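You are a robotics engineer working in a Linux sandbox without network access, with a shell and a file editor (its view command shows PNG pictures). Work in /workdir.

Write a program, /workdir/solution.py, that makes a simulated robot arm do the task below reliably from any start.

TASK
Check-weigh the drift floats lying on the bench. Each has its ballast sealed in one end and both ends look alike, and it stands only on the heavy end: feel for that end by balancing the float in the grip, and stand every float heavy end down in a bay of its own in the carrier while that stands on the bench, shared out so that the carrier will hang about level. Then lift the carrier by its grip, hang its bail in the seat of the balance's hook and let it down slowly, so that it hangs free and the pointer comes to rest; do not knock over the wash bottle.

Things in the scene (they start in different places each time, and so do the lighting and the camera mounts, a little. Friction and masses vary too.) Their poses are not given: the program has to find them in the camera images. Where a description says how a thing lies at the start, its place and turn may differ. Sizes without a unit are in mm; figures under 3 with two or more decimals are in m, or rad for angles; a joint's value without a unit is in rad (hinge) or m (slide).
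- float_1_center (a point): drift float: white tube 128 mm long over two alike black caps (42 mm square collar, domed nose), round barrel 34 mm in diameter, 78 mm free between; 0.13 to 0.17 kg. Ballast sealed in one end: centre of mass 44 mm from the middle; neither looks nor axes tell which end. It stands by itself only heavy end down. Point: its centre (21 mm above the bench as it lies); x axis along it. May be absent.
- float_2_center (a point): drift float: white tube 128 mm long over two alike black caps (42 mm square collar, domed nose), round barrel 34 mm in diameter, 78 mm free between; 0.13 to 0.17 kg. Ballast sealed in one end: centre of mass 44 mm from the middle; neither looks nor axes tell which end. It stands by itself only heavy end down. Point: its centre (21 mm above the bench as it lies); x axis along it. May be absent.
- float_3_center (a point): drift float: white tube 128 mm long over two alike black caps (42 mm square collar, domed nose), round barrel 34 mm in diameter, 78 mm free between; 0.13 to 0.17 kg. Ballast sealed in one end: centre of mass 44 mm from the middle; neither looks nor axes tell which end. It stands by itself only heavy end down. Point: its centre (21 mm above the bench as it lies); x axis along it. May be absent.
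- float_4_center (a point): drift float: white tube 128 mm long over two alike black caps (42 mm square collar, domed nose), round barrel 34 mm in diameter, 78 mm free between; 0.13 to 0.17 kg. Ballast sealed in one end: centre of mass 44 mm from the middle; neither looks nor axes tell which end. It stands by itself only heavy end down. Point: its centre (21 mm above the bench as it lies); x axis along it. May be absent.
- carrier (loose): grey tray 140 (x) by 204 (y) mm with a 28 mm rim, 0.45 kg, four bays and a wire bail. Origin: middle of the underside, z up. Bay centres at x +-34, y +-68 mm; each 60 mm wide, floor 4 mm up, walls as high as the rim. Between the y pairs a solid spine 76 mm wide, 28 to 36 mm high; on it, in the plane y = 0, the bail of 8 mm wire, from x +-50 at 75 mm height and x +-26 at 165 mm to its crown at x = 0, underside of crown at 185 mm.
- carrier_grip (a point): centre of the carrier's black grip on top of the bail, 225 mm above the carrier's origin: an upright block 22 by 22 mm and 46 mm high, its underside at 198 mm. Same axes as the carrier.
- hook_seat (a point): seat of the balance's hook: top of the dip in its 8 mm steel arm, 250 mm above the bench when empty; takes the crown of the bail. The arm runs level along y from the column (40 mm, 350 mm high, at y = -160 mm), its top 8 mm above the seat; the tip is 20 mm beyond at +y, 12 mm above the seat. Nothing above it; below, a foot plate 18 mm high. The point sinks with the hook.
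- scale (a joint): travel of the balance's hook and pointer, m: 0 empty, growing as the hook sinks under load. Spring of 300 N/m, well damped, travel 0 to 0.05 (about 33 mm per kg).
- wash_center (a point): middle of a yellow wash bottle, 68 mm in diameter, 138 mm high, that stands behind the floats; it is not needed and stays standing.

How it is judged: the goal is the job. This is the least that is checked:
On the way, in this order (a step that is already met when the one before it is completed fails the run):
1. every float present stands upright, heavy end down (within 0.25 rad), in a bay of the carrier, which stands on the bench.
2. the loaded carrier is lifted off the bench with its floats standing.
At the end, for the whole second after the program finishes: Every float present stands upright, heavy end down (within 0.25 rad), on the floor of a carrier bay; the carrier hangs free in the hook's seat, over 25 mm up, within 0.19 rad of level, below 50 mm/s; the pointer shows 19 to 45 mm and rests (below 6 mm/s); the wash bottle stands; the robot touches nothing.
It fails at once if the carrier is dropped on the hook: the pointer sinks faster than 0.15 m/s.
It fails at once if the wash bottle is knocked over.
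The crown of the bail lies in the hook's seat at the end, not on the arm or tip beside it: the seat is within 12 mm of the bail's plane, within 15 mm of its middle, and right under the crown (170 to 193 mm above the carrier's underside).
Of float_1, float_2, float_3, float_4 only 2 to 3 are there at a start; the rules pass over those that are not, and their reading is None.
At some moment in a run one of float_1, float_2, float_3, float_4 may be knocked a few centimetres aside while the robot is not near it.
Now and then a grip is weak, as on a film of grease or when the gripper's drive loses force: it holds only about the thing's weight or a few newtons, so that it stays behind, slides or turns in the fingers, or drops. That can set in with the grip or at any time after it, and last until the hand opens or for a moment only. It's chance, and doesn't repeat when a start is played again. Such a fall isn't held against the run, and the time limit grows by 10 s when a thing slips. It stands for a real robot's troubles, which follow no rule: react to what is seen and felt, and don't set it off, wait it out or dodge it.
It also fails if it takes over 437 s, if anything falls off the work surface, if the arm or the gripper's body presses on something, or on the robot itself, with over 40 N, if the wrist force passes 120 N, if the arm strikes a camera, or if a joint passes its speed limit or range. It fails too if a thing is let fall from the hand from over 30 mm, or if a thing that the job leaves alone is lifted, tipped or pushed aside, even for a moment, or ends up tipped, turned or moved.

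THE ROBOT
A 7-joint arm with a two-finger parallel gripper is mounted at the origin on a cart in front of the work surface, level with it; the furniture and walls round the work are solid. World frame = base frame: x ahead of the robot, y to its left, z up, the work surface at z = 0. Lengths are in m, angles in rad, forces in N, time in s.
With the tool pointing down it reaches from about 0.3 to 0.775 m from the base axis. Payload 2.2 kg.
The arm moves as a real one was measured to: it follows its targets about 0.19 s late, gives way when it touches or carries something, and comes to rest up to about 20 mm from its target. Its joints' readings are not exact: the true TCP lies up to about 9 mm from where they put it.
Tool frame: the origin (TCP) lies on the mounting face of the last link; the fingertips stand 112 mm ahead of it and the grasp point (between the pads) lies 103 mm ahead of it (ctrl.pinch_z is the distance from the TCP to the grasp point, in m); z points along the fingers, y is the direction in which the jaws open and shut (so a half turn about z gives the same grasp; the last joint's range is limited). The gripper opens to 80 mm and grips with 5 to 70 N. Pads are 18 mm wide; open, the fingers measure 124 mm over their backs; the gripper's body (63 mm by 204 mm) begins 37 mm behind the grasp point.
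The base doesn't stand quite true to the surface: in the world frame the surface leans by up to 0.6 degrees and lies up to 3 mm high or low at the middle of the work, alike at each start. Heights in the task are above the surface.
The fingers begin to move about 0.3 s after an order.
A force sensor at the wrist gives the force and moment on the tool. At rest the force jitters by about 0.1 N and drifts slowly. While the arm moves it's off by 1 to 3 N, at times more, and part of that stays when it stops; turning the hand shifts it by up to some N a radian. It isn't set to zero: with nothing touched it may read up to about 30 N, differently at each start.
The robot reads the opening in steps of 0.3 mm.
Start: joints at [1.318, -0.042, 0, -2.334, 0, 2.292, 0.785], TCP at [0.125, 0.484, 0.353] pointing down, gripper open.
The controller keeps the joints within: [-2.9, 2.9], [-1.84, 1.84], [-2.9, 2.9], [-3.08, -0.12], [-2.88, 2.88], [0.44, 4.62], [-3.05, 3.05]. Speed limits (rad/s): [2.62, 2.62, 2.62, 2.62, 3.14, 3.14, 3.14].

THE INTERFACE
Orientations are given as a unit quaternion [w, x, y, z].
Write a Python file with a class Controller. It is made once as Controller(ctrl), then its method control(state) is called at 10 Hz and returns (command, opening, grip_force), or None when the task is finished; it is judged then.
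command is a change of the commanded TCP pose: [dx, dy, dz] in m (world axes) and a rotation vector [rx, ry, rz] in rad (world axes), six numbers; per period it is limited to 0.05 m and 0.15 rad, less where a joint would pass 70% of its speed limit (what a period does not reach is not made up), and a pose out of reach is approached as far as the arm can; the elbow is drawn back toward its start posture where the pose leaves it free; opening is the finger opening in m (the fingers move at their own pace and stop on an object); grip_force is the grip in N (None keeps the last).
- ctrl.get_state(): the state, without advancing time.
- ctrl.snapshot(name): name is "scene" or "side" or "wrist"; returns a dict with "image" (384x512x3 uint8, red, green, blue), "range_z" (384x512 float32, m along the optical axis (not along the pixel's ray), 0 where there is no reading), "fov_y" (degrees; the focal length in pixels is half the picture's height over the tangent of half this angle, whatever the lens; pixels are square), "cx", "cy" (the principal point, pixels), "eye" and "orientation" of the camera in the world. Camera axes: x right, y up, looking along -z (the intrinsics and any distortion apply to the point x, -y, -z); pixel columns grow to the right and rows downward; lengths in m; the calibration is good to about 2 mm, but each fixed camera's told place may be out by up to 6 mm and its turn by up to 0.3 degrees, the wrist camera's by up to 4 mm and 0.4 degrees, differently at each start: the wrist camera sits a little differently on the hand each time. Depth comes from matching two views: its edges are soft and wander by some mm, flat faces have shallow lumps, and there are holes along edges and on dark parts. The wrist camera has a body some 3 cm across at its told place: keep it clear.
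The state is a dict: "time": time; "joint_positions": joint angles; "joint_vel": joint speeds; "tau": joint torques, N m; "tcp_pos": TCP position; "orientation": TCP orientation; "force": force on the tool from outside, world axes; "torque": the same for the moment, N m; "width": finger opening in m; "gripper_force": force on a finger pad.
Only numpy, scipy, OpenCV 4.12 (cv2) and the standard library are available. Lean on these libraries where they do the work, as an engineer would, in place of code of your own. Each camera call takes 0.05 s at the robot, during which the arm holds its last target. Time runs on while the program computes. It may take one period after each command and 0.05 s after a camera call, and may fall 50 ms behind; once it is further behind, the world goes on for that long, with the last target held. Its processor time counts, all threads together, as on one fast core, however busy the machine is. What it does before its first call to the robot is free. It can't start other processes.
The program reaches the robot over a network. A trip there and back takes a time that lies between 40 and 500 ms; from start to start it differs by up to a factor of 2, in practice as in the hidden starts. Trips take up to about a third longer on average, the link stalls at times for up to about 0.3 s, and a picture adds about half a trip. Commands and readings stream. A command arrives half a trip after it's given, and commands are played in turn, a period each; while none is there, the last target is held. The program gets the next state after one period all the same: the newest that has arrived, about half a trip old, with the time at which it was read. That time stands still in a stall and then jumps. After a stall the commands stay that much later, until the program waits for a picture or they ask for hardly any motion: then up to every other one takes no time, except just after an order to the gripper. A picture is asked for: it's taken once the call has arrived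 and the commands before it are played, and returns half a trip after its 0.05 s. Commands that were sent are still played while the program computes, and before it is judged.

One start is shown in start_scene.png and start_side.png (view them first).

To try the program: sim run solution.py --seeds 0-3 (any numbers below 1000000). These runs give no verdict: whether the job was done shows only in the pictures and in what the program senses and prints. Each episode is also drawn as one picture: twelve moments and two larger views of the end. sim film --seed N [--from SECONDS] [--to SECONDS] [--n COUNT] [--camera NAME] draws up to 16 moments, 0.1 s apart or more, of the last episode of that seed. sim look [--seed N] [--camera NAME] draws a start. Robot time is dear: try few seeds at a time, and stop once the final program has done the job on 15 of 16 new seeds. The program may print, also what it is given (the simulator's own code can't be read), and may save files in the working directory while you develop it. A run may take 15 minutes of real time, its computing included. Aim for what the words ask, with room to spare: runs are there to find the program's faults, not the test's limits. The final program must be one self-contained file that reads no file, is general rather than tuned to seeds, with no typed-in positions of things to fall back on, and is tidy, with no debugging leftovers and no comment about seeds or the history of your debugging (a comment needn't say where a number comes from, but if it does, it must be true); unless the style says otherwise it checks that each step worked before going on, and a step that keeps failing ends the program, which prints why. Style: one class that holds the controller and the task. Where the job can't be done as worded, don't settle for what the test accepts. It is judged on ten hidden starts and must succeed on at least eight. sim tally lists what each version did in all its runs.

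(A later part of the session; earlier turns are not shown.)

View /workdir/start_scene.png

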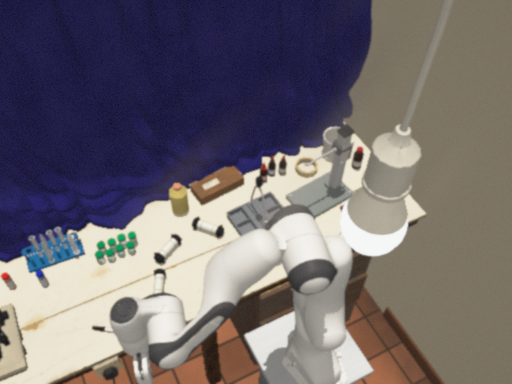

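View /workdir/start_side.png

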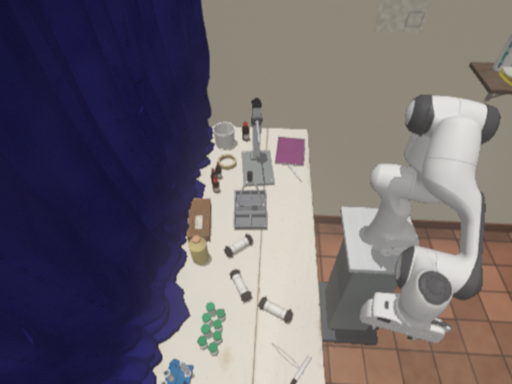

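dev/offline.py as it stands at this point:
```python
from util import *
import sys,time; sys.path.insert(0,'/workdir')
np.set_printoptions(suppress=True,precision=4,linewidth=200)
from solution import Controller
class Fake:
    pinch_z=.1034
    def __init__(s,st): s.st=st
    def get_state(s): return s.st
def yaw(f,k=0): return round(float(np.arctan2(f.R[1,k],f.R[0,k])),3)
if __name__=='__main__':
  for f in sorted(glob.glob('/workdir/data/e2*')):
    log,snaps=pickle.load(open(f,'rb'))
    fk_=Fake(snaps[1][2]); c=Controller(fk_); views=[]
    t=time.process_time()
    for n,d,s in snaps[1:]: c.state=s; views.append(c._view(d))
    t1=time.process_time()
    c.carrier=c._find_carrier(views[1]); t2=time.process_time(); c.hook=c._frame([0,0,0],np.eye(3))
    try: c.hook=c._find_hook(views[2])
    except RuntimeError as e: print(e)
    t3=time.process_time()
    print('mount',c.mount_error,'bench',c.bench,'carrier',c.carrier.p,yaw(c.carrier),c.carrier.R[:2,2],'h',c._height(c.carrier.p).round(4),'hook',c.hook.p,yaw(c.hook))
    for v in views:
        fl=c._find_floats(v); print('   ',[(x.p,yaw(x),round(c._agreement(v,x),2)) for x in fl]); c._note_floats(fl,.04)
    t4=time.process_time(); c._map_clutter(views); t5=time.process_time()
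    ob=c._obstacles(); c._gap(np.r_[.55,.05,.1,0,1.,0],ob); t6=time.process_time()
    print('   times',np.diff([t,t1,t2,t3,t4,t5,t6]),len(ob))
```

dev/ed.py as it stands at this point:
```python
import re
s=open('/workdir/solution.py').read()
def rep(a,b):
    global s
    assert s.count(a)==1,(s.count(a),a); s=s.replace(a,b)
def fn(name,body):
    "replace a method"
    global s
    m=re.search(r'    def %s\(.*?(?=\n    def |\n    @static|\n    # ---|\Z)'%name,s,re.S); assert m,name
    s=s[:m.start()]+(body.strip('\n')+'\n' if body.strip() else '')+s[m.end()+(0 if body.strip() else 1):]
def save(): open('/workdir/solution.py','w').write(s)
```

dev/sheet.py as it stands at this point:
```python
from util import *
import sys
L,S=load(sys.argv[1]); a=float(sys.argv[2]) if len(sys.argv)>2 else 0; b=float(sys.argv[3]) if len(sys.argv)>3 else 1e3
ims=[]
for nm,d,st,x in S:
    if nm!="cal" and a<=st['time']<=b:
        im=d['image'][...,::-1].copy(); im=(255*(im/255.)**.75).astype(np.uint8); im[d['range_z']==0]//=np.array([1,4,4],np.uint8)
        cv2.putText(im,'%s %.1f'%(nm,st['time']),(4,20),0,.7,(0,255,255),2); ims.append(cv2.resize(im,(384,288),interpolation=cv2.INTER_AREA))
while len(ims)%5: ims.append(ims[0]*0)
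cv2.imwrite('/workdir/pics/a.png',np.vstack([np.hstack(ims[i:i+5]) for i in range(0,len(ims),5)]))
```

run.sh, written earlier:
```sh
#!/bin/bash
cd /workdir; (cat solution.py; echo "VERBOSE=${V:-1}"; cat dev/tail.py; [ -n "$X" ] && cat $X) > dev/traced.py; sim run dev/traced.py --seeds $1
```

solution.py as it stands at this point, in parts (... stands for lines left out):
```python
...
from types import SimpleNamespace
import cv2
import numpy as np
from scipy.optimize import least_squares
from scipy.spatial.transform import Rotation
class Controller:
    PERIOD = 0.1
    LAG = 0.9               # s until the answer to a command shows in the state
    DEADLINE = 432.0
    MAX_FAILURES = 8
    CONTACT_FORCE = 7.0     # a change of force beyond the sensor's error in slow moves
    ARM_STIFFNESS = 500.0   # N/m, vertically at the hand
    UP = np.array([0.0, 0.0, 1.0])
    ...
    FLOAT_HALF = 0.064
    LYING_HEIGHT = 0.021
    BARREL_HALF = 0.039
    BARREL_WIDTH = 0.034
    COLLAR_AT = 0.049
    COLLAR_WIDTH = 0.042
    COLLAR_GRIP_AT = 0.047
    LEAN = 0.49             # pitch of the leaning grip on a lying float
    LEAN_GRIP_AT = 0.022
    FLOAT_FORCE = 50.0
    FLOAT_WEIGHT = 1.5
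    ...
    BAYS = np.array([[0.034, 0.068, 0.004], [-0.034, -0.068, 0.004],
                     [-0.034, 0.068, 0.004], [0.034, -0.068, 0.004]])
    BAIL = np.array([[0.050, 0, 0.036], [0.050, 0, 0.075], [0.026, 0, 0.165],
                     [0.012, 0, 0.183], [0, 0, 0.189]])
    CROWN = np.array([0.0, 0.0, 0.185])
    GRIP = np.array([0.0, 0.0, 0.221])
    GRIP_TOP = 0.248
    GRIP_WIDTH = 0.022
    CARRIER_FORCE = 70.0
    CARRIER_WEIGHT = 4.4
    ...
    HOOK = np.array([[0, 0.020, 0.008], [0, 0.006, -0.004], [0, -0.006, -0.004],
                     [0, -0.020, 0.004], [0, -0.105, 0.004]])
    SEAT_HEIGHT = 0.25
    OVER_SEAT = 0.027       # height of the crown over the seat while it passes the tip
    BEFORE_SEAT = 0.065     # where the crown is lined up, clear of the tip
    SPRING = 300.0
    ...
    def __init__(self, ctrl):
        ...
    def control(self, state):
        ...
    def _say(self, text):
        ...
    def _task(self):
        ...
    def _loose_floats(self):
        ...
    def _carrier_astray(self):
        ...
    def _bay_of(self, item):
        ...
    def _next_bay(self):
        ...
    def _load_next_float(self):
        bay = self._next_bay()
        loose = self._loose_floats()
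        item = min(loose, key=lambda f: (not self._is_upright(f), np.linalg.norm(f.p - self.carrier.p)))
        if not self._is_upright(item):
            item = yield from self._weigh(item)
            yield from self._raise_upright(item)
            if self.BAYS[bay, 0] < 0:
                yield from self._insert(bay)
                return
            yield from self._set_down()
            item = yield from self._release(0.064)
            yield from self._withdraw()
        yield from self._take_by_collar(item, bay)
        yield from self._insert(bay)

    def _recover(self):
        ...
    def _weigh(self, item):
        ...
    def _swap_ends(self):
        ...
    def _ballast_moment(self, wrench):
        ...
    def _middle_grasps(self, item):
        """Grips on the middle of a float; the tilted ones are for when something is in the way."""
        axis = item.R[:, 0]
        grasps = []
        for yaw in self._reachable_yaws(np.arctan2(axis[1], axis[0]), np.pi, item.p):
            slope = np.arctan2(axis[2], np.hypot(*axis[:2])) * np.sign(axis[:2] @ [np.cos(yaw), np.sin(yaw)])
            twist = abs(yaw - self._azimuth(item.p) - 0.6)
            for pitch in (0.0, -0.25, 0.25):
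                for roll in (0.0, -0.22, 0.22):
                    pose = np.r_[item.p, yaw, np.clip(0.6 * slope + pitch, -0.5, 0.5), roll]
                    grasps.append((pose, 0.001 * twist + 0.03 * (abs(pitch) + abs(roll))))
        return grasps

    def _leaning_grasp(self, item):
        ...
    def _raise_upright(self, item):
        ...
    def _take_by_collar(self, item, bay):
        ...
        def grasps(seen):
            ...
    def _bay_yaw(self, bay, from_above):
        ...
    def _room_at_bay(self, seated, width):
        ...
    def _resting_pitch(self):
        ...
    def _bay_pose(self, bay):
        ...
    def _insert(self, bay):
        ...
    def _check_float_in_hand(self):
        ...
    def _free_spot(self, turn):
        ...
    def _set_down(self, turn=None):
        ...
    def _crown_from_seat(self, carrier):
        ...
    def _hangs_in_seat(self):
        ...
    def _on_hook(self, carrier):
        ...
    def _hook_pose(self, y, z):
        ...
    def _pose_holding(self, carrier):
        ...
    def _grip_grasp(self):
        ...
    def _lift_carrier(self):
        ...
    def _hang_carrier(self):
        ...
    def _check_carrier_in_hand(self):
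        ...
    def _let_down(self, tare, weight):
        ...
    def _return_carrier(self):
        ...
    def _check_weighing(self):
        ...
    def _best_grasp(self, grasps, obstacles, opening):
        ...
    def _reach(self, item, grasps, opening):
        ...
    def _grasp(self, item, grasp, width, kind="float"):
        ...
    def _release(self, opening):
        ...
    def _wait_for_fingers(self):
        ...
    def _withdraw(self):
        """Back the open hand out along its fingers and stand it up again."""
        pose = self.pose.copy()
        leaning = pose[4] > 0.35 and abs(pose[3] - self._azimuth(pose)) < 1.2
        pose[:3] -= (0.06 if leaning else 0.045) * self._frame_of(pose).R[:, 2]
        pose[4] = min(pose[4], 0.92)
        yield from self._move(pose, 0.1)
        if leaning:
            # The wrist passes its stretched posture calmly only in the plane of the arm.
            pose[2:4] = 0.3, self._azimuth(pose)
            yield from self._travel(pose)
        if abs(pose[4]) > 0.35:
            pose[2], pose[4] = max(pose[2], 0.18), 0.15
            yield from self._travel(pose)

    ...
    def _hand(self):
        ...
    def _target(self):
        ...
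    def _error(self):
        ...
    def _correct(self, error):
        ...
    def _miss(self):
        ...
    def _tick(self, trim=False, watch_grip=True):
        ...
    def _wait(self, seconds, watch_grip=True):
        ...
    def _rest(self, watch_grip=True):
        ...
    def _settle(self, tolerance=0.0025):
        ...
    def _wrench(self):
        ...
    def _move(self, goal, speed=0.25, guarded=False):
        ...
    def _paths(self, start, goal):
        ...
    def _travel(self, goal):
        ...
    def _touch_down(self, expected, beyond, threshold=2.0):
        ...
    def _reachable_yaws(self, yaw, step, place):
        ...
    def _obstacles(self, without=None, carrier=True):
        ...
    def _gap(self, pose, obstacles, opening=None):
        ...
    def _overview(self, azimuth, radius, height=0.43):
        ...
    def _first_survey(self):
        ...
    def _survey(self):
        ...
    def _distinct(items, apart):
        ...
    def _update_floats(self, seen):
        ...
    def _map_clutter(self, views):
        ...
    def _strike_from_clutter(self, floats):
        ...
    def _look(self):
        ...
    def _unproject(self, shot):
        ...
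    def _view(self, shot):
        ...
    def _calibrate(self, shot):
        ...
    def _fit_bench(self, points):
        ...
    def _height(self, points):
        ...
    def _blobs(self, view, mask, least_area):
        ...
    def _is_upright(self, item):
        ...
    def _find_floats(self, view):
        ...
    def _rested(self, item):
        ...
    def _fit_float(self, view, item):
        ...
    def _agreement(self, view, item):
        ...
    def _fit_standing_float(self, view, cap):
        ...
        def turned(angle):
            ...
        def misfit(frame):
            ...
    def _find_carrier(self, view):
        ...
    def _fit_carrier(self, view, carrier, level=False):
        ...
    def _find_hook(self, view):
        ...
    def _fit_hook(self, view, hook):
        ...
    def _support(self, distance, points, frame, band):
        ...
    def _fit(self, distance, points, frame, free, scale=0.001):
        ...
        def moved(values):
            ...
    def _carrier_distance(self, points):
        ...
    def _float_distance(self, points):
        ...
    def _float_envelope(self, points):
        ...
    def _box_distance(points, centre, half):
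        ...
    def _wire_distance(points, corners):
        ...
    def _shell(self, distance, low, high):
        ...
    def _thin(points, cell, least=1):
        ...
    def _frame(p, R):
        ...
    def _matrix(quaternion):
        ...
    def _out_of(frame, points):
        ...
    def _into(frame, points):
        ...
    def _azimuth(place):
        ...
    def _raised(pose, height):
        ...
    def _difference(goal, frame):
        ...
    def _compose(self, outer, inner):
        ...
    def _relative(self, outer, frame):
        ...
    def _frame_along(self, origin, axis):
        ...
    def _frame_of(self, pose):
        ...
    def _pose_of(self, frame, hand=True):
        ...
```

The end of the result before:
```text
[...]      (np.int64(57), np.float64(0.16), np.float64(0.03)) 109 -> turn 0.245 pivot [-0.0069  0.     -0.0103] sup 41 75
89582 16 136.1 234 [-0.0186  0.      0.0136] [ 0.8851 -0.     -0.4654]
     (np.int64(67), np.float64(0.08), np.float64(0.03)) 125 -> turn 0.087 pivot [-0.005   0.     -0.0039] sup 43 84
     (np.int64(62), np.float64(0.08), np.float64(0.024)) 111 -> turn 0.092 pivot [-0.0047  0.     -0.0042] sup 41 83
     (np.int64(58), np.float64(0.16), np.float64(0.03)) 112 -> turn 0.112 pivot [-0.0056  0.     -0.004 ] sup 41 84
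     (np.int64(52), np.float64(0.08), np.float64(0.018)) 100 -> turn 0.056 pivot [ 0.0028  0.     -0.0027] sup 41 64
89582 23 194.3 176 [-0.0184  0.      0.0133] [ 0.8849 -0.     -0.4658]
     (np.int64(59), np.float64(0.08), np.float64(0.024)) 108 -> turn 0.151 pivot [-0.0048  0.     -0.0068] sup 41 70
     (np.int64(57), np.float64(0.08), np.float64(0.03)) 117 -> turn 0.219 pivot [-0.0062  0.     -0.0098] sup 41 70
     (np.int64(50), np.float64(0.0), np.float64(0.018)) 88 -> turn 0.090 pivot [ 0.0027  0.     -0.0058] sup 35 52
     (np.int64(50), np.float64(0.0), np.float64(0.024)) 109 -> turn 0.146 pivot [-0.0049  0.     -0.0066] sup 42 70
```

```bash
cd /workdir/dev && python3 - <<'E'
from offline import *
L,S=load('89582'); c=Controller(Fake(S[0][2])); c._calibrate(S[0][1]); print(S[0][0],c.mount_error)
ims=[]
for i,(nm,shot,st,ex) in enumerate(S):
    if nm=='_check_float_in_hand': print(i,nm,round(st['time'],1),st['width'],ex['held'] and (ex['held']['p'].round(4),ex['held']['R'][:,0].round(3)))
    if i in (7,16,23):
        c.state=st; v=c._view(shot); im=shot['image'][...,::-1].copy(); im=(255*(im/255.)**.6).astype(np.uint8); im2=im.copy(); im2[~v.smooth]=(0,0,255); im2[shot['range_z']==0]=(255,0,0); ims.append(np.vstack([im,im2]))
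cv2.imwrite('../pics/a.png',np.hstack(ims))
E
```

View /workdir/pics/a.png

```text
_overview [ 0.004  0.004 -0.004]
4 _check_float_in_hand 23.0 0.033136 (array([-0.0001,  0.    ,  0.0008]), array([ 1.   , -0.   , -0.001]))
5 _check_float_in_hand 25.6 0.033136 (array([-0.0001,  0.    ,  0.0008]), array([ 1.   , -0.   , -0.001]))
7 _check_float_in_hand 46.2 0.033136 (array([-0.0187,  0.    ,  0.0133]), array([ 0.885, -0.   , -0.466]))
9 _check_float_in_hand 72.1 0.041648000000000004 (array([0.0064, 0.    , 0.0476]), array([-0.123,  0.   , -0.992]))
13 _check_float_in_hand 107.0 0.033136 (array([-0.0004,  0.    ,  0.0009]), array([1.   , 0.   , 0.005]))
14 _check_float_in_hand 111.9 0.033136 (array([-0.0004,  0.    ,  0.0009]), array([1.   , 0.   , 0.005]))
16 _check_float_in_hand 136.1 0.033136 (array([-0.0186,  0.    ,  0.0136]), array([ 0.885, -0.   , -0.465]))
20 _check_float_in_hand 169.6 0.033136 (array([-0.    ,  0.    ,  0.0009]), array([ 1.   , -0.   , -0.002]))
21 _check_float_in_hand 171.6 0.033136 (array([-0.    ,  0.    ,  0.0009]), array([ 1.   , -0.   , -0.002]))
23 _check_float_in_hand 194.3 0.033136 (array([-0.0184,  0.    ,  0.0133]), array([ 0.885, -0.   , -0.466]))
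```

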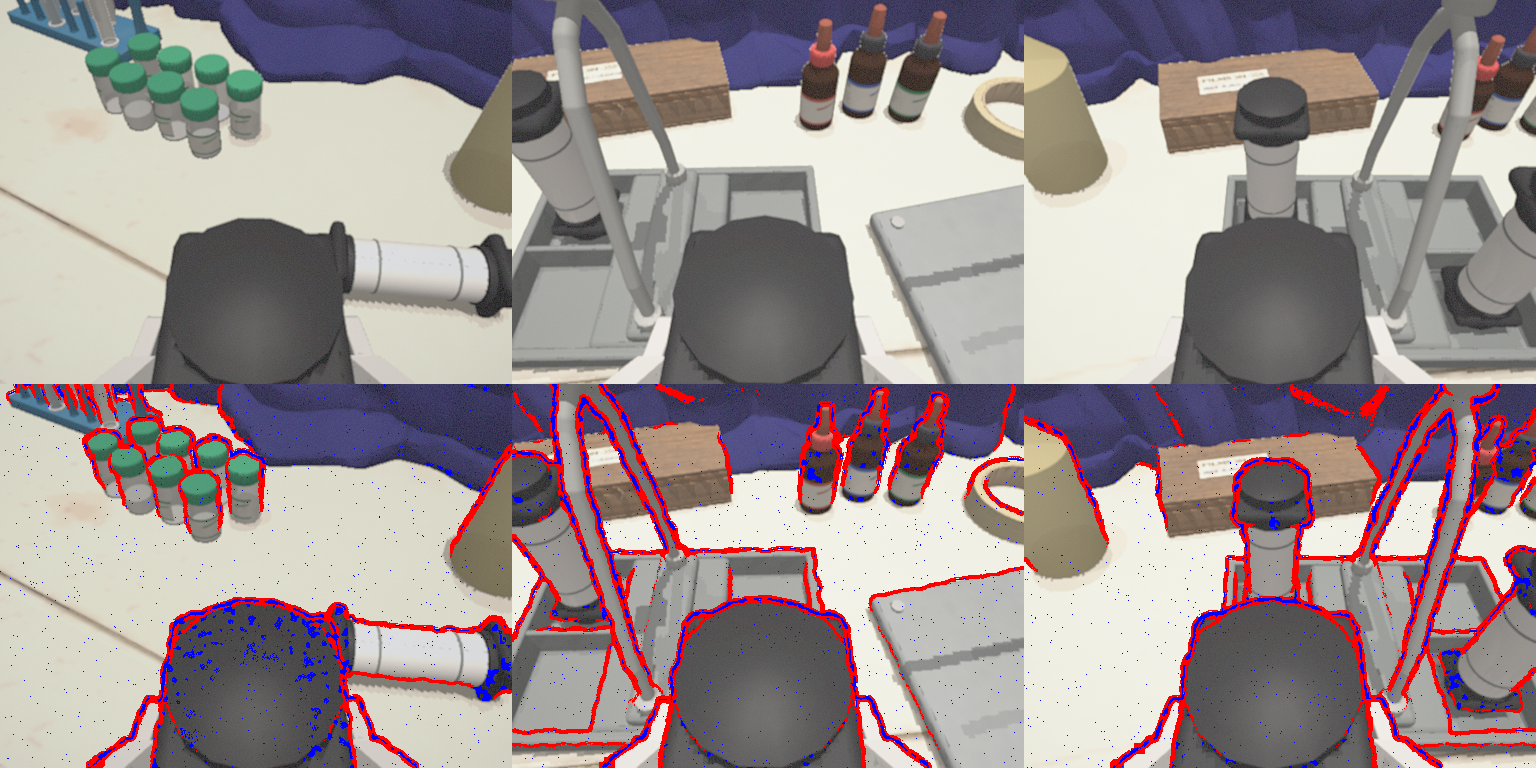

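```bash
cd /workdir/dev && cp ../solution.py sol_bak1.py && cat > e30.py <<'E'
from ed import *
fn('_check_float_in_hand','''
    def _check_float_in_hand(self):
        """Look at the held float and follow it if it has slipped; returns the view and whether it had."""
        view = yield from self._look()
        points = self._into(view.hand, view.xyz[view.smooth & (view.height > 0.008)])
        points = self._thin(points[(abs(points[:, 1]) < 0.024) & (np.linalg.norm(points, axis=1) < 0.13)], 0.003)

        def score(frame):
            return self._support(self._float_distance, points, frame, 0.002) - 300 * np.linalg.norm(frame.p - self.held.p)

        # Between the pads it can turn about the jaw axis and slide.
        slid = [self._frame(self.held.p + slide * self.held.R[:, 0], self.held.R) for slide in np.linspace(-0.042, 0.042, 15)]
        fits = []
        for angle in np.linspace(-0.8, 0.8, 11):
            turn = self._frame(np.zeros(3), Rotation.from_euler("y", angle).as_matrix())
            guess = max((self._compose(turn, frame) for frame in slid), key=score)
            near = points[abs(self._float_distance(self._into(guess, points))) < 0.005]
            if len(near) >= 60:
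                fits.append(self._fit(self._float_distance, near, guess, [0, 2, 4]))
        if not fits:
            raise RuntimeError("the float is not where it was gripped")
        seen = max(fits, key=score)
        turned = np.linalg.norm(np.cross(seen.R[:, 0], self.held.R[:, 0]))
        slipped = turned > 0.07 or np.linalg.norm(seen.p - self.held.p) > 0.005
        if slipped:
            self._say("the float has shifted in the fingers")
            self.held.p, self.held.R = seen.p, seen.R
        return view, slipped
''')
save()
E
python3 e30.py; cat > v21.py <<'E'
from offline import *
import sys,time
for tag in sys.argv[1:]:
  L,S=load(tag); c=Controller(Fake(S[0][2]))
  if S[0][0]!='cal': continue
  c._calibrate(S[0][1]); c._say=lambda t:None
  for i,(nm,shot,st,ex) in enumerate(S):
    if nm!='_check_float_in_hand': continue
    c.state=st; view=c._view(shot); h=c._frame(ex['held']['p'],ex['held']['R']); c.held=c._frame(h.p,h.R)
    def look():
        return view
        yield
    c._look=look; t=time.process_time()
    try: next(c._check_float_in_hand())
    except StopIteration as e: print(tag,i,round(st['time'],1),h.R[:,0],e.value[1],'turn %.3f'%np.cross(h.R[:,0],c.held.R[:,0])[1],c.held.p-h.p,'%.2fs'%(time.process_time()-t))
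    except RuntimeError as e: print(tag,i,e)
E
python3 v21.py 22620 28405 50062 38372 25621 55072; sim film --seed 6 --from 330 --to 331 --n 1 --camera side; python3 sheet.py 22620 315 400
```

View /workdir/pics/a.png

```text
22620 5 22.9 [ 1.      0.     -0.0029] False turn 0.000 [0. 0. 0.] 0.15s
22620 6 25.0 [ 1.      0.     -0.0029] False turn 0.000 [0. 0. 0.] 0.15s
22620 8 45.7 [ 0.8848  0.     -0.4659] False turn 0.000 [0. 0. 0.] 0.14s
22620 10 69.0 [-0.121   0.     -0.9927] False turn 0.000 [0. 0. 0.] 0.15s
22620 14 100.9 [ 1.    -0.    -0.006] False turn 0.000 [0. 0. 0.] 0.16s
22620 15 106.1 [ 1.    -0.    -0.006] False turn 0.000 [0. 0. 0.] 0.16s
22620 17 138.3 [ 0.8823  0.     -0.4707] True turn 0.372 [0.0058 0.     0.0081] 0.44s
22620 18 146.5 [ 0.8823  0.     -0.4707] True turn 0.344 [0.0048 0.     0.0071] 0.47s
22620 19 149.4 [ 0.6634  0.     -0.7483] False turn 0.000 [0. 0. 0.] 0.42s
22620 20 155.2 [ 0.6634  0.     -0.7483] False turn 0.000 [0. 0. 0.] 0.14s
22620 27 208.5 [-0.2157 -0.     -0.9765] False turn 0.000 [0. 0. 0.] 0.17s
22620 31 241.6 [1.     0.     0.0012] True turn -0.082 [-0.0003  0.      0.0009] 0.16s
22620 32 245.8 [0.9969 0.     0.0789] False turn 0.000 [0. 0. 0.] 0.18s
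22620 34 280.2 [ 0.8822  0.     -0.4708] False turn 0.000 [0. 0. 0.] 0.21s
28405 5 27.9 [1.    0.    0.006] False turn 0.000 [0. 0. 0.] 0.15s
28405 6 33.0 [1.    0.    0.006] False turn 0.000 [0. 0. 0.] 0.14s
28405 8 55.2 [ 0.8857 -0.     -0.4642] False turn 0.000 [0. 0. 0.] 0.15s
28405 10 81.8 [-0.1225  0.     -0.9925] False turn 0.000 [0. 0. 0.] 0.15s
28405 14 115.2 [ 1.      0.     -0.0002] False turn 0.000 [0. 0. 0.] 0.17s
28405 15 117.4 [ 1.      0.     -0.0002] False turn 0.000 [0. 0. 0.] 0.15s
28405 18 147.2 [ 0.8835  0.     -0.4684] False turn 0.000 [0. 0. 0.] 0.38s
38372 5 23.9 [ 1.      0.     -0.0039] False turn 0.000 [0. 0. 0.] 0.21s
38372 6 31.8 [ 1.      0.     -0.0039] False turn 0.000 [0. 0. 0.] 0.15s
38372 8 58.0 [ 0.8825  0.     -0.4704] False turn 0.000 [0. 0. 0.] 0.17s
38372 10 84.4 [-0.1219 -0.     -0.9925] False turn 0.000 [0. 0. 0.] 0.16s
38372 14 117.8 [ 1.     -0.     -0.0033] False turn 0.000 [0. 0. 0.] 0.16s
38372 15 120.3 [ 1.     -0.     -0.0033] False turn 0.000 [0. 0. 0.] 0.15s
38372 17 143.0 [ 0.8849 -0.     -0.4658] True turn 0.359 [0.006  0.     0.0072] 0.47s
38372 18 146.4 [ 0.6643  0.     -0.7475] False turn 0.000 [0. 0. 0.] 0.42s
38372 19 151.6 [ 0.6643  0.     -0.7475] False turn 0.000 [0. 0. 0.] 0.15s
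38372 23 187.8 [-0.2227 -0.     -0.9749] False turn 0.000 [0. 0. 0.] 0.14s
25621 5 26.5 [1.     0.     0.0034] False turn 0.000 [0. 0. 0.] 0.25s
25621 6 29.7 [1.     0.     0.0034] False turn 0.000 [0. 0. 0.] 0.16s
25621 8 50.2 [ 0.8853 -0.     -0.4649] False turn 0.000 [0. 0. 0.] 0.17s
25621 11 79.6 [-0.1234  0.     -0.9924] True turn -0.039 [0.0068 0.     0.0398] 0.15s
25621 15 104.7 [ 1.      0.     -0.0042] False turn 0.000 [0. 0. 0.] 0.16s
25621 16 107.2 [ 1.      0.     -0.0042] False turn 0.000 [0. 0. 0.] 0.15s
25621 18 127.9 [ 0.8846  0.     -0.4663] False turn 0.000 [0. 0. 0.] 0.16s
25621 20 158.6 [-0.12    0.     -0.9928] False turn 0.000 [0. 0. 0.] 0.14s
25621 33 241.2 [-0.1179  0.     -0.993 ] True turn -0.085 [-0.0022  0.      0.0004] 0.15s
25621 34 244.2 [-0.027   0.     -0.9996] False turn 0.000 [0. 0. 0.] 0.14s
25621 35 253.6 [-0.027   0.     -0.9996] False turn 0.000 [0. 0. 0.] 0.15s
25621 36 262.8 [-0.027   0.     -0.9996] True turn -0.085 [-0.0049  0.     -0.0004] 0.16s
25621 37 269.2 [-0.027   0.     -0.9996] False turn 0.000 [0. 0. 0.] 0.15s
25621 38 270.4 [-0.027   0.     -0.9996] False turn 0.000 [0. 0. 0.] 0.16s
25621 39 275.7 [-0.027   0.     -0.9996] False turn 0.000 [0. 0. 0.] 0.21s
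25621 40 281.1 [-0.027   0.     -0.9996] False turn 0.000 [0. 0. 0.] 0.17s
25621 41 287.6 [-0.027   0.     -0.9996] False turn 0.000 [0. 0. 0.] 0.17s
25621 42 288.8 [-0.027   0.     -0.9996] False turn 0.000 [0. 0. 0.] 0.16s
25621 43 294.2 [-0.027   0.     -0.9996] False turn 0.000 [0. 0. 0.] 0.18s
25621 44 299.5 [-0.027   0.     -0.9996] False turn 0.000 [0. 0. 0.] 0.18s
25621 45 306.1 [-0.027   0.     -0.9996] False turn 0.000 [0. 0. 0.] 0.18s
25621 46 307.3 [-0.027   0.     -0.9996] False turn 0.000 [0. 0. 0.] 0.16s
25621 47 312.6 [-0.027   0.     -0.9996] False turn 0.000 [0. 0. 0.] 0.17s
25621 48 318.0 [-0.027   0.     -0.9996] False turn 0.000 [0. 0. 0.] 0.16s
55072 5 23.9 [ 1.     -0.     -0.0056] False turn 0.000 [0. 0. 0.] 0.27s
55072 6 29.3 [ 1.     -0.     -0.0056] False turn 0.000 [0. 0. 0.] 0.16s
55072 8 55.3 [ 0.8823  0.     -0.4707] True turn 0.388 [0.0067 0.     0.0087] 0.16s
55072 9 57.6 [ 0.6309  0.     -0.7759] False turn 0.000 [0. 0. 0.] 0.14s
55072 11 82.5 [-0.1193 -0.     -0.9929] False turn 0.000 [0. 0. 0.] 0.14s
55072 15 110.0 [ 1.      0.     -0.0022] False turn 0.000 [0. 0. 0.] 0.15s
55072 16 113.9 [ 1.      0.     -0.0022] False turn 0.000 [0. 0. 0.] 0.14s
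55072 18 148.9 [ 0.8859  0.     -0.4638] False turn 0.000 [0. 0. 0.] 0.22s
picture: /workdir/dev/pics/part_1_6.png
```

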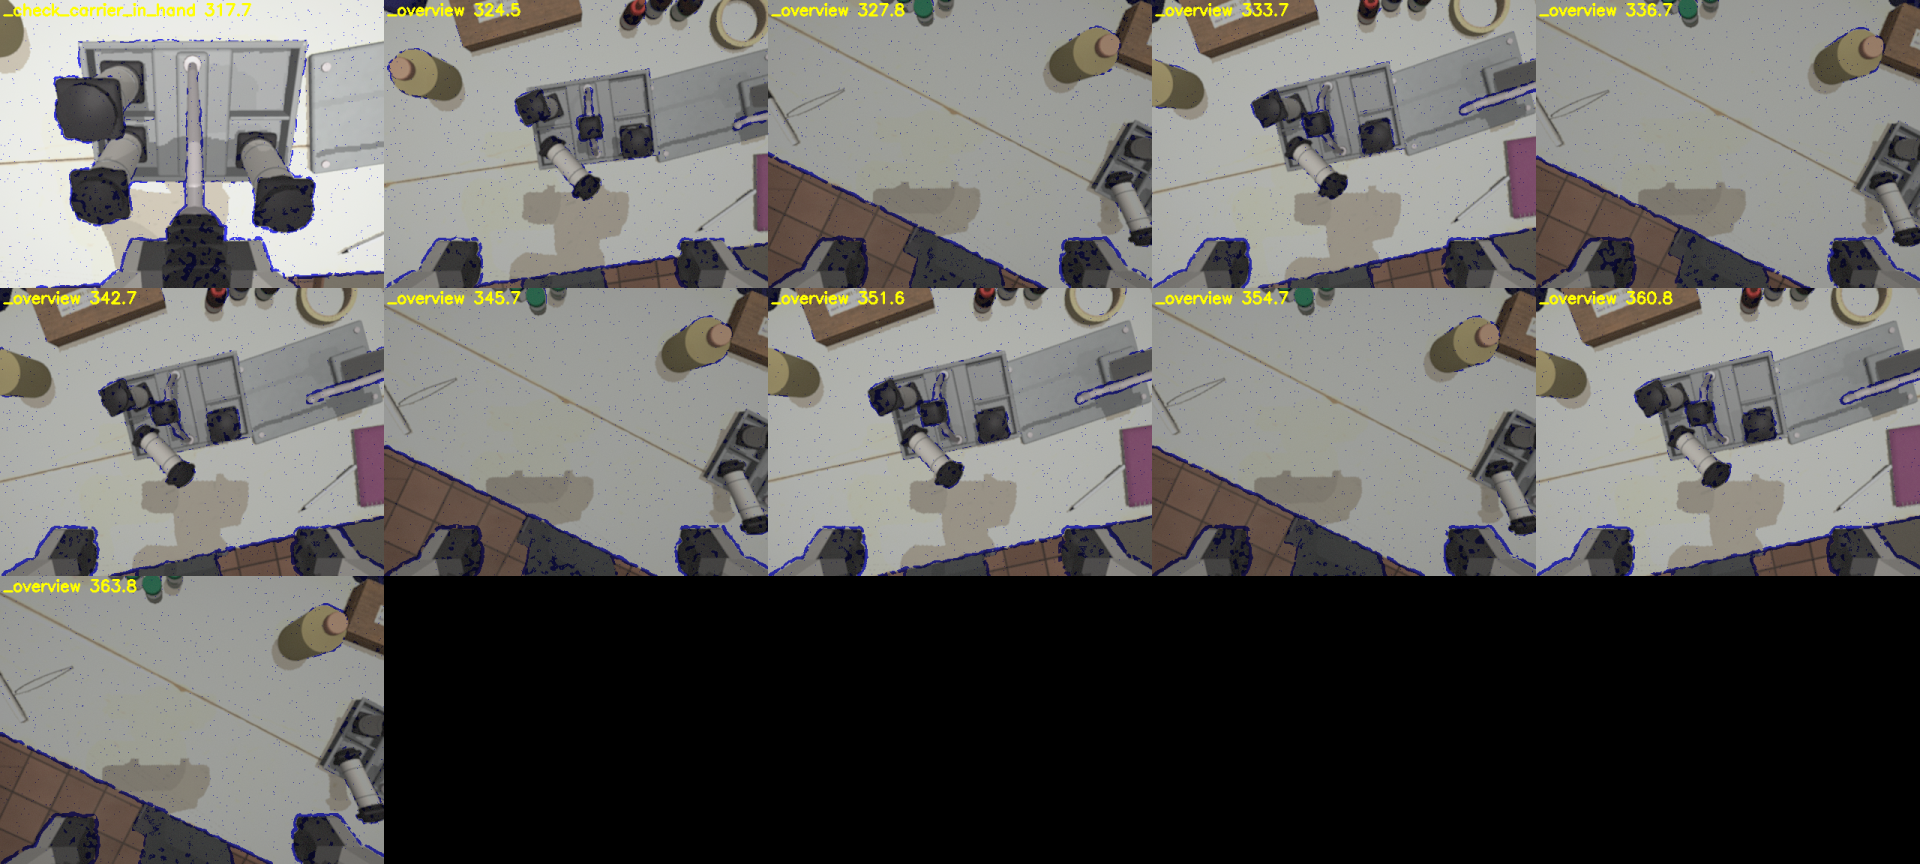

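```bash
cd /workdir/dev && cat > v22.py <<'E'
from offline import *
L,S=load('22620'); c=Controller(Fake(S[0][2])); c._calibrate(S[0][1])
V=[]
for nm,shot,st,ex in S[1:4]: c.state=st; V.append(c._view(shot))
c.carrier=c._find_carrier(V[1]); c.hook=c._find_hook(V[2]); si=[f for v in V for f in c._find_floats(v)]; c._map_clutter(V); c._strike_from_clutter(si)
nm,shot,st,ex=[s for s in S if abs(s[2]['time']-333.7)<.2][0]; c.state=st; v=c._view(shot); c.carrier=c._find_carrier(v); c.floats=c._find_floats(v)
it=c._loose_floats()[0]; print(it.p,it.R[:,0]); ob=c._obstacles(without=it); res=[]
axis=it.R[:,0]
for yaw in c._reachable_yaws(np.arctan2(axis[1], axis[0]), np.pi, it.p):
  slope = np.arctan2(axis[2], np.hypot(*axis[:2])) * np.sign(axis[:2] @ [np.cos(yaw), np.sin(yaw)])
  for off in (0,.02):
   for pitch in (0,-.25,.25,-.5,.5):
    for roll in (0,-.22,.22):
      pose=np.r_[it.p+off*axis,yaw,np.clip(.6*slope+pitch,-.5,.5),roll]; res.append((c._gap(pose,ob,.06),off,slope,pose[3:]))
res.sort(key=lambda r:-r[0])
for r in res[:12]: print(r)
print([r for r in res if r[1]==0][:3])
E
python3 v22.py
```

```text
[ 0.5027 -0.081   0.0595] [-0.6677 -0.4949  0.5561]
(np.float64(-5.336178811569947e-05), 0, np.float64(-0.5896630945187574), array([ 0.6378, -0.5   , -0.22  ]))
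(np.float64(-5.336178811569947e-05), 0, np.float64(-0.5896630945187574), array([ 0.6378, -0.5   , -0.22  ]))
(np.float64(-0.009910983649123274), 0, np.float64(-0.5896630945187574), array([ 0.6378, -0.3538, -0.22  ]))
(np.float64(-0.0125621370888854), 0.02, np.float64(-0.5896630945187574), array([ 0.6378,  0.1462, -0.22  ]))
(np.float64(-0.013590271730430883), 0, np.float64(-0.5896630945187574), array([ 0.6378, -0.3538,  0.    ]))
(np.float64(-0.013590271730430883), 0, np.float64(-0.5896630945187574), array([ 0.6378, -0.5   ,  0.    ]))
(np.float64(-0.013590271730430883), 0, np.float64(-0.5896630945187574), array([ 0.6378, -0.5   ,  0.    ]))
(np.float64(-0.015403155215178935), 0.02, np.float64(-0.5896630945187574), array([ 0.6378, -0.5   , -0.22  ]))
(np.float64(-0.015403155215178935), 0.02, np.float64(-0.5896630945187574), array([ 0.6378, -0.5   , -0.22  ]))
(np.float64(-0.017317543506513274), 0.02, np.float64(-0.5896630945187574), array([ 0.6378, -0.5   ,  0.    ]))
(np.float64(-0.017317543506513274), 0.02, np.float64(-0.5896630945187574), array([ 0.6378, -0.5   ,  0.    ]))
(np.float64(-0.019411221518415425), 0, np.float64(-0.5896630945187574), array([ 0.6378, -0.5   ,  0.22  ]))
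[(np.float64(-5.336178811569947e-05), 0, np.float64(-0.5896630945187574), array([ 0.6378, -0.5   , -0.22  ])), (np.float64(-5.336178811569947e-05), 0, np.float64(-0.5896630945187574), array([ 0.6378, -0.5   , -0.22  ])), (np.float64(-0.009910983649123274), 0, np.float64(-0.5896630945187574), array([ 0.6378, -0.3538, -0.22  ]))]
```

```bash
cd /workdir/dev && sed -i 's/for roll in (0,-.22,.22)/for roll in (0,-.22,.22,-.44,.44)/' v22.py && python3 v22.py | head -8; cat > v23.py <<'E'
import numpy as np
def ang(r,z,p):
    d=np.array([np.sin(p),-np.cos(p)]); w=np.array([r,z])-.21*d-.088*np.array([np.cos(p),np.sin(p)])-[0,.333]
    D=np.hypot(*w); L1,L2=.3266,.3928
    fore=np.arctan2(w[1],w[0])-np.arccos((D*D+L2*L2-L1*L1)/(2*D*L2))+0.2116
    up=np.arctan2(w[1],w[0])+np.arccos((D*D+L1*L1-L2*L2)/(2*D*L1))
    return np.pi+(p-np.pi/2)-fore, np.pi/2-up-0.2554
for p in (.3,.5,.725,.92,1.08):
  print(p,[('%.2f/%.2f'%ang(r,z,p)) for r in (.45,.52) for z in (.12,.2,.3,.36)])
E
python3 v23.py
```

```text
[ 0.5027 -0.081   0.0595] [-0.6677 -0.4949  0.5561]
(np.float64(0.00016149060825892264), 0, np.float64(-0.5896630945187574), array([ 0.6378, -0.5   , -0.44  ]))
(np.float64(0.00016149060825892264), 0, np.float64(-0.5896630945187574), array([ 0.6378, -0.5   , -0.44  ]))
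(np.float64(-5.336178811569947e-05), 0, np.float64(-0.5896630945187574), array([ 0.6378, -0.5   , -0.22  ]))
(np.float64(-5.336178811569947e-05), 0, np.float64(-0.5896630945187574), array([ 0.6378, -0.5   , -0.22  ]))
(np.float64(-0.005156869794646458), 0.02, np.float64(-0.5896630945187574), array([ 0.6378,  0.1462, -0.44  ]))
(np.float64(-0.0076999563965206574), 0, np.float64(-0.5896630945187574), array([ 0.6378, -0.3538, -0.44  ]))
(np.float64(-0.009910983649123274), 0, np.float64(-0.5896630945187574), array([ 0.6378, -0.3538, -0.22  ]))
0.3 ['2.73/0.10', '2.47/-0.16', '2.14/-0.39', '1.96/-0.47', '2.64/0.24', '2.42/0.03', '2.15/-0.17', '1.98/-0.25']
0.5 ['3.07/0.17', '2.79/-0.14', '2.43/-0.44', '2.23/-0.55', '2.97/0.28', '2.74/0.03', '2.44/-0.21', '2.27/-0.31']
0.725 ['3.49/0.33', '3.20/-0.03', '2.80/-0.42', '2.57/-0.57', '3.35/0.39', '3.13/0.11', '2.81/-0.19', '2.62/-0.33']
0.92 ['3.84/0.50', '3.58/0.13', '3.15/-0.32', '2.91/-0.53', '3.67/0.53', '3.47/0.23', '3.15/-0.12', '2.94/-0.28']
1.08 ['4.10/0.66', '3.88/0.30', '3.47/-0.19', '3.21/-0.44', '3.92/0.66', '3.74/0.36', '3.43/-0.01', '3.22/-0.21']
```

```bash
cd /workdir/dev && cat > e31.py <<'E'
from ed import *
fn('_paths','''
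    def _is_leaning(self, pose):
        """Whether the hand points outward so far that the wrist is near or past its stretched posture."""
        return pose[4] > 0.35 and abs(pose[3] - self._azimuth(pose)) < 1.2

    def _paths(self, start, goal):
        """Corners of possible paths: straight, then ever higher, then by way of the robot's side."""
        def corner(pose, inward):
            # The wrist passes its stretched posture calmly only in the plane of the arm.
            yaw = self._azimuth(pose) if self._is_leaning(pose) else pose[3]
            return np.r_[pose[:2] * (1 - inward / np.hypot(*pose[:2])), pose[2], yaw, pose[4:]]

        yield [start, goal]
        detours = [(0.0, 0.0), (0.06, 0.0), (0.0, 0.06)]
        if self._is_leaning(start):
            detours.insert(0, (np.clip(np.hypot(*start[:2]) - 0.48, 0.0, 0.06), 0.0))
        for back, ahead in detours:
            ends = corner(start, back), corner(goal, ahead)
            for height in np.arange(max(start[2], goal[2]), 0.52, 0.04):
                tops = [self._raised(end, height - end[2]) for end in ends]
                yield [start, ends[0], *tops, ends[1], goal]
''')
rep('''        leaning = pose[4] > 0.35 and abs(pose[3] - self._azimuth(pose)) < 1.2
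''','''        leaning = self._is_leaning(pose)
''')
rep('''            # The wrist passes its stretched posture calmly only in the plane of the arm.
            pose[2:4] = 0.3, self._azimuth(pose)
''','''            pose[2:4] = 0.3, self._azimuth(pose)
''')
rep('''            if self.BAYS[bay, 0] < 0:
                yield from self._insert(bay)
                return
''','''            if self.BAYS[bay, 0] < 0:
                _, slipped = yield from self._check_float_in_hand()
                if not slipped:
                    yield from self._insert(bay)
                    return
''')
rep("for roll in (0.0, -0.22, 0.22):","for roll in (0.0, -0.22, 0.22, -0.44, 0.44):")
rep('''            return self._support(self._float_distance, points, frame, 0.002) - 300 * np.linalg.norm(frame.p - self.held.p)
''','''            shift = np.linalg.norm(frame.p - self.held.p)
            return self._support(self._float_distance, points, frame, 0.002) - 300 * shift
''')
rep('''        slid = [self._frame(self.held.p + slide * self.held.R[:, 0], self.held.R) for slide in np.linspace(-0.042, 0.042, 15)]
''','''        slid = [self._frame(self.held.p + slide * self.held.R[:, 0], self.held.R)
                for slide in np.linspace(-0.042, 0.042, 15)]
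''')
save()
E
python3 e31.py; python3 - <<'E'
from offline import *
for tag in '28405 50062 38372 25621 55072 89582'.split():
    L,S=load(tag); Q=np.array([l[0]['joint_positions'] for l in L]); T=np.array([l[0]['time'] for l in L]); V=np.array([l[0]['joint_vel'] for l in L])
    m=abs(Q[:,5]-np.pi)<.25; idx=np.flatnonzero(m); gr=np.split(idx,np.flatnonzero(np.diff(idx)>10)+1)
    print(tag,[(int(T[g[0]]),round(abs(Q[g,4]).max(),2)) for g in gr],abs(V).max(0).round(1))
E
cp inj.py x2.py; cat >> x2.py <<'E'
FAULTS=[(lambda s:s.held.R[2,0]<-.3 and s.held.width<.038 and s.pose[4]>1 and rel(s)[1]<-.03,'weak')]
E
rm ../data/r_22620*; X=dev/x2.py V=1 ./run.sh 6
```

```text
28405 [(53, np.float64(0.02)), (67, np.float64(0.01)), (142, np.float64(0.01)), (160, np.float64(0.01))] [0.5 1.1 0.4 0.6 0.4 1.1 0.9]
50062 [(16, np.float64(0.08)), (31, np.float64(0.08)), (44, np.float64(0.02)), (56, np.float64(0.07)), (128, np.float64(0.01)), (146, np.float64(0.01)), (193, np.float64(0.02)), (209, np.float64(0.11))] [0.6 1.3 0.6 0.7 0.4 1.1 1. ]
38372 [(56, np.float64(0.06)), (68, np.float64(0.11)), (108, np.float64(0.11)), (125, np.float64(0.06)), (139, np.float64(0.02)), (150, np.float64(0.65)), (161, np.float64(0.02))] [0.7 1.2 1.1 0.6 1.7 1.1 1.5]
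25621 [(19, np.float64(0.03)), (31, np.float64(0.09)), (48, np.float64(0.06)), (61, np.float64(0.06)), (126, np.float64(0.02)), (137, np.float64(0.05))] [0.5 1.3 0.5 0.7 0.3 1.1 1. ]
55072 [(53, np.float64(0.06)), (67, np.float64(0.89)), (144, np.float64(0.35)), (165, np.float64(0.35))] [1.8 1.  1.8 0.6 2.1 1.  1.5]
89582 [(16, np.float64(0.06)), (44, np.float64(0.02)), (58, np.float64(0.12)), (130, np.float64(0.01)), (150, np.float64(0.21)), (163, np.float64(0.06)), (176, np.float64(0.03)), (190, np.float64(0.04)), (208, np.float64(0.01))] [0.9 1.2 0.9 0.7 0.4 1.1 1. ]
seed 6: ran (271.73 s, 1.07 s of it while the program computed)
  peaks (forces smoothed over 0.04 s; joint_speed as a share of its limit): {'wrist_N': 9.57, 'joint_speed': 0.49}
  printed:
    tag 22620
    mount [ 0.0009  0.002  -0.0026]
    [  8.4 s]   carrier _find_carrier [ 0.5748 -0.0882  0.0039] d [ 0.001  -0.0032  0.0037] ypr [-0.0906  0.0141 -0.0036]
    [  8.4 s]   hook [ 0.5516 -0.27    0.2566] d [-0.0003 -0.0029  0.0004] h 0.2507
    [  8.4 s] found 3 floats, the carrier and the hook
    [ 22.6 s]   moment -0.085 fz -1.32
    [ 23.4 s] ballast moment -0.085 N m
    [ 30.5 s]   touch 0.0005 err [0.0003 0.0012]
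    [ 32.4 s]   moment -0.075 fz -1.34
    [ 50.7 s]   touch 0.0009 err [-0.0004 -0.0009]
    [ 56.1 s]   room 0.0258 pitch -0.12
    [ 56.1 s]   room 0.0341 pitch -0.22
    [ 56.1 s]   room 0.0344 pitch -0.32
    [ 67.2 s]   room 0.0037 pitch -0.12
    [ 69.6 s]   carrier _insert [ 0.5761 -0.089   0.0035] d [ 0.0013 -0.0007 -0.0004] ypr [-0.0879  0.0141 -0.0036]
    [ 69.6 s]   room 0.0037 pitch -0.12
    [ 78.9 s]   touch -0.0005 err [-0.0005 -0.0001]
    [ 81.2 s] float set into bay 1
    [ 84.7 s]   carrier _find_carrier [ 0.5746 -0.09    0.0045] d [ 0.0016 -0.0011  0.003 ] ypr [-0.077   0.0103  0.0018]
    [ 87.5 s]   survey [(0, array([0.035, 0.069, 0.067])), (None, array([-0.027,  0.38 ,  0.019])), (None, array([-0.131,  0.514,  0.019]))]
    [100.6 s]   moment 0.047 fz -1.45
    [101.5 s] ballast moment +0.047 N m
    [114.5 s]   touch 0.0006 err [0.0042 0.0019]
    [116.3 s]   moment 0.081 fz -1.59
    [134.3 s]   room 0.0038 pitch 1.08
    [137.2 s] INJECT weak at [ 0.4649 -0.1167  0.1537 -0.2475  1.0807  0.    ]
    [137.7 s]   WEAK force 5.0
    [139.8 s]   carrier _insert [ 0.5738 -0.0871  0.0041] d [-0.0007  0.0029 -0.0004] ypr [-0.0669  0.0103  0.0017]
    [139.8 s]   room 0.0038 pitch 1.08
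    [147.9 s]   touch 0.0003 err [-0.0012  0.0004]
    [153.4 s] float set into bay 2
    [155.5 s]   carrier _find_carrier [ 0.5752 -0.09    0.0045] d [ 0.0022 -0.0016  0.003 ] ypr [-0.0755  0.0069  0.0041]
    [158.3 s]   survey [(0, array([0.034, 0.069, 0.067])), (1, array([-0.032, -0.065,  0.068])), (None, array([-0.131,  0.515,  0.017]))]
    [171.3 s]   moment 0.067 fz -1.47
    [172.2 s] the float has shifted in the fingers
    [172.2 s] the float has tipped toward its heavy end
    [181.6 s]   touch -0.0003 err [0.0006 0.0007]
    [183.4 s]   moment 0.201 fz -1.51
    [201.8 s]   room 0.0038 pitch 1.08
    [205.3 s]   carrier _insert [ 0.5739 -0.0844  0.003 ] d [-0.0013  0.0056 -0.0015] ypr [-0.0541  0.007   0.004 ]
    [205.3 s]   room 0.0038 pitch 1.08
    [216.0 s]   touch -0.0000 err [-0.0001 -0.0003]
    [221.5 s] float set into bay 3
    [223.4 s]   carrier _find_carrier [ 0.5757 -0.09    0.0044] d [ 0.0034 -0.0017  0.0028] ypr [-0.084   0.0077  0.0012]
    [226.1 s]   survey [(0, array([0.033, 0.069, 0.068])), (1, array([-0.032, -0.067,  0.069])), (2, array([-0.033,  0.07 ,  0.067]))]
    [229.4 s]   hook [ 0.5508 -0.2693  0.2564] d [-0.0008  0.0007 -0.0002] h 0.2511
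    [231.5 s]   carrier _lift_carrier [ 0.5734 -0.0913  0.0038] d [-0.0023 -0.0014 -0.0006] ypr [-0.0832  0.0071 -0.0058]
    [241.5 s]   carrier _check_carrier_in_hand [ 0.5753 -0.0927  0.0445] d [ 0.0004 -0.0008 -0.0007] ypr [-0.0835  0.0116 -0.0113]
    [246.3 s]   carrier _check_carrier_in_hand [ 0.5437 -0.2075  0.0999] d [-0.0001 -0.0001  0.0009] ypr [ 0.1044 -0.0036 -0.0019]
    [249.8 s]   carrier _check_carrier_in_hand [ 0.5469 -0.2688  0.102 ] d [ 0.0005 -0.0001 -0.0006] ypr [ 0.0991  0.0048 -0.0186]
    [252.9 s]   let down weight 8.90
    [267.5 s]   carrier _check_weighing [ 0.5583 -0.291   0.0424] d [ 0.0056 -0.0201  0.0012] ypr [ 0.0599  0.039  -0.0949]
    [268.4 s]   carrier _check_weighing [ 0.5584 -0.291   0.0425] d [ 0.0001 -0.0001  0.0001] ypr [ 0.0658  0.0409 -0.0958]
    [269.3 s]   carrier _check_weighing [ 0.5588 -0.2909  0.0425] d [0.0004 0.0001 0.    ] ypr [ 0.0642  0.0411 -0.0929]
    [270.2 s]   carrier _check_weighing [ 0.5587 -0.2906  0.0426] d [-0.0001  0.0004  0.0001] ypr [ 0.0622  0.0387 -0.0945]
    [270.2 s] done: 3 floats, hook down by 30 mm, tilt 0.10 rad
    qmin [-0.69 -0.42 -0.4  -2.97 -0.36  1.79 -2.34] qmax [ 1.32  0.87  0.32 -1.49  0.23  4.47  1.07] maxbias [0.006 0.006 0.011 0.019 0.03  0.02 ]
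seed 6 drawn, picture: /workdir/pics/film_22_6.png
1 run
```

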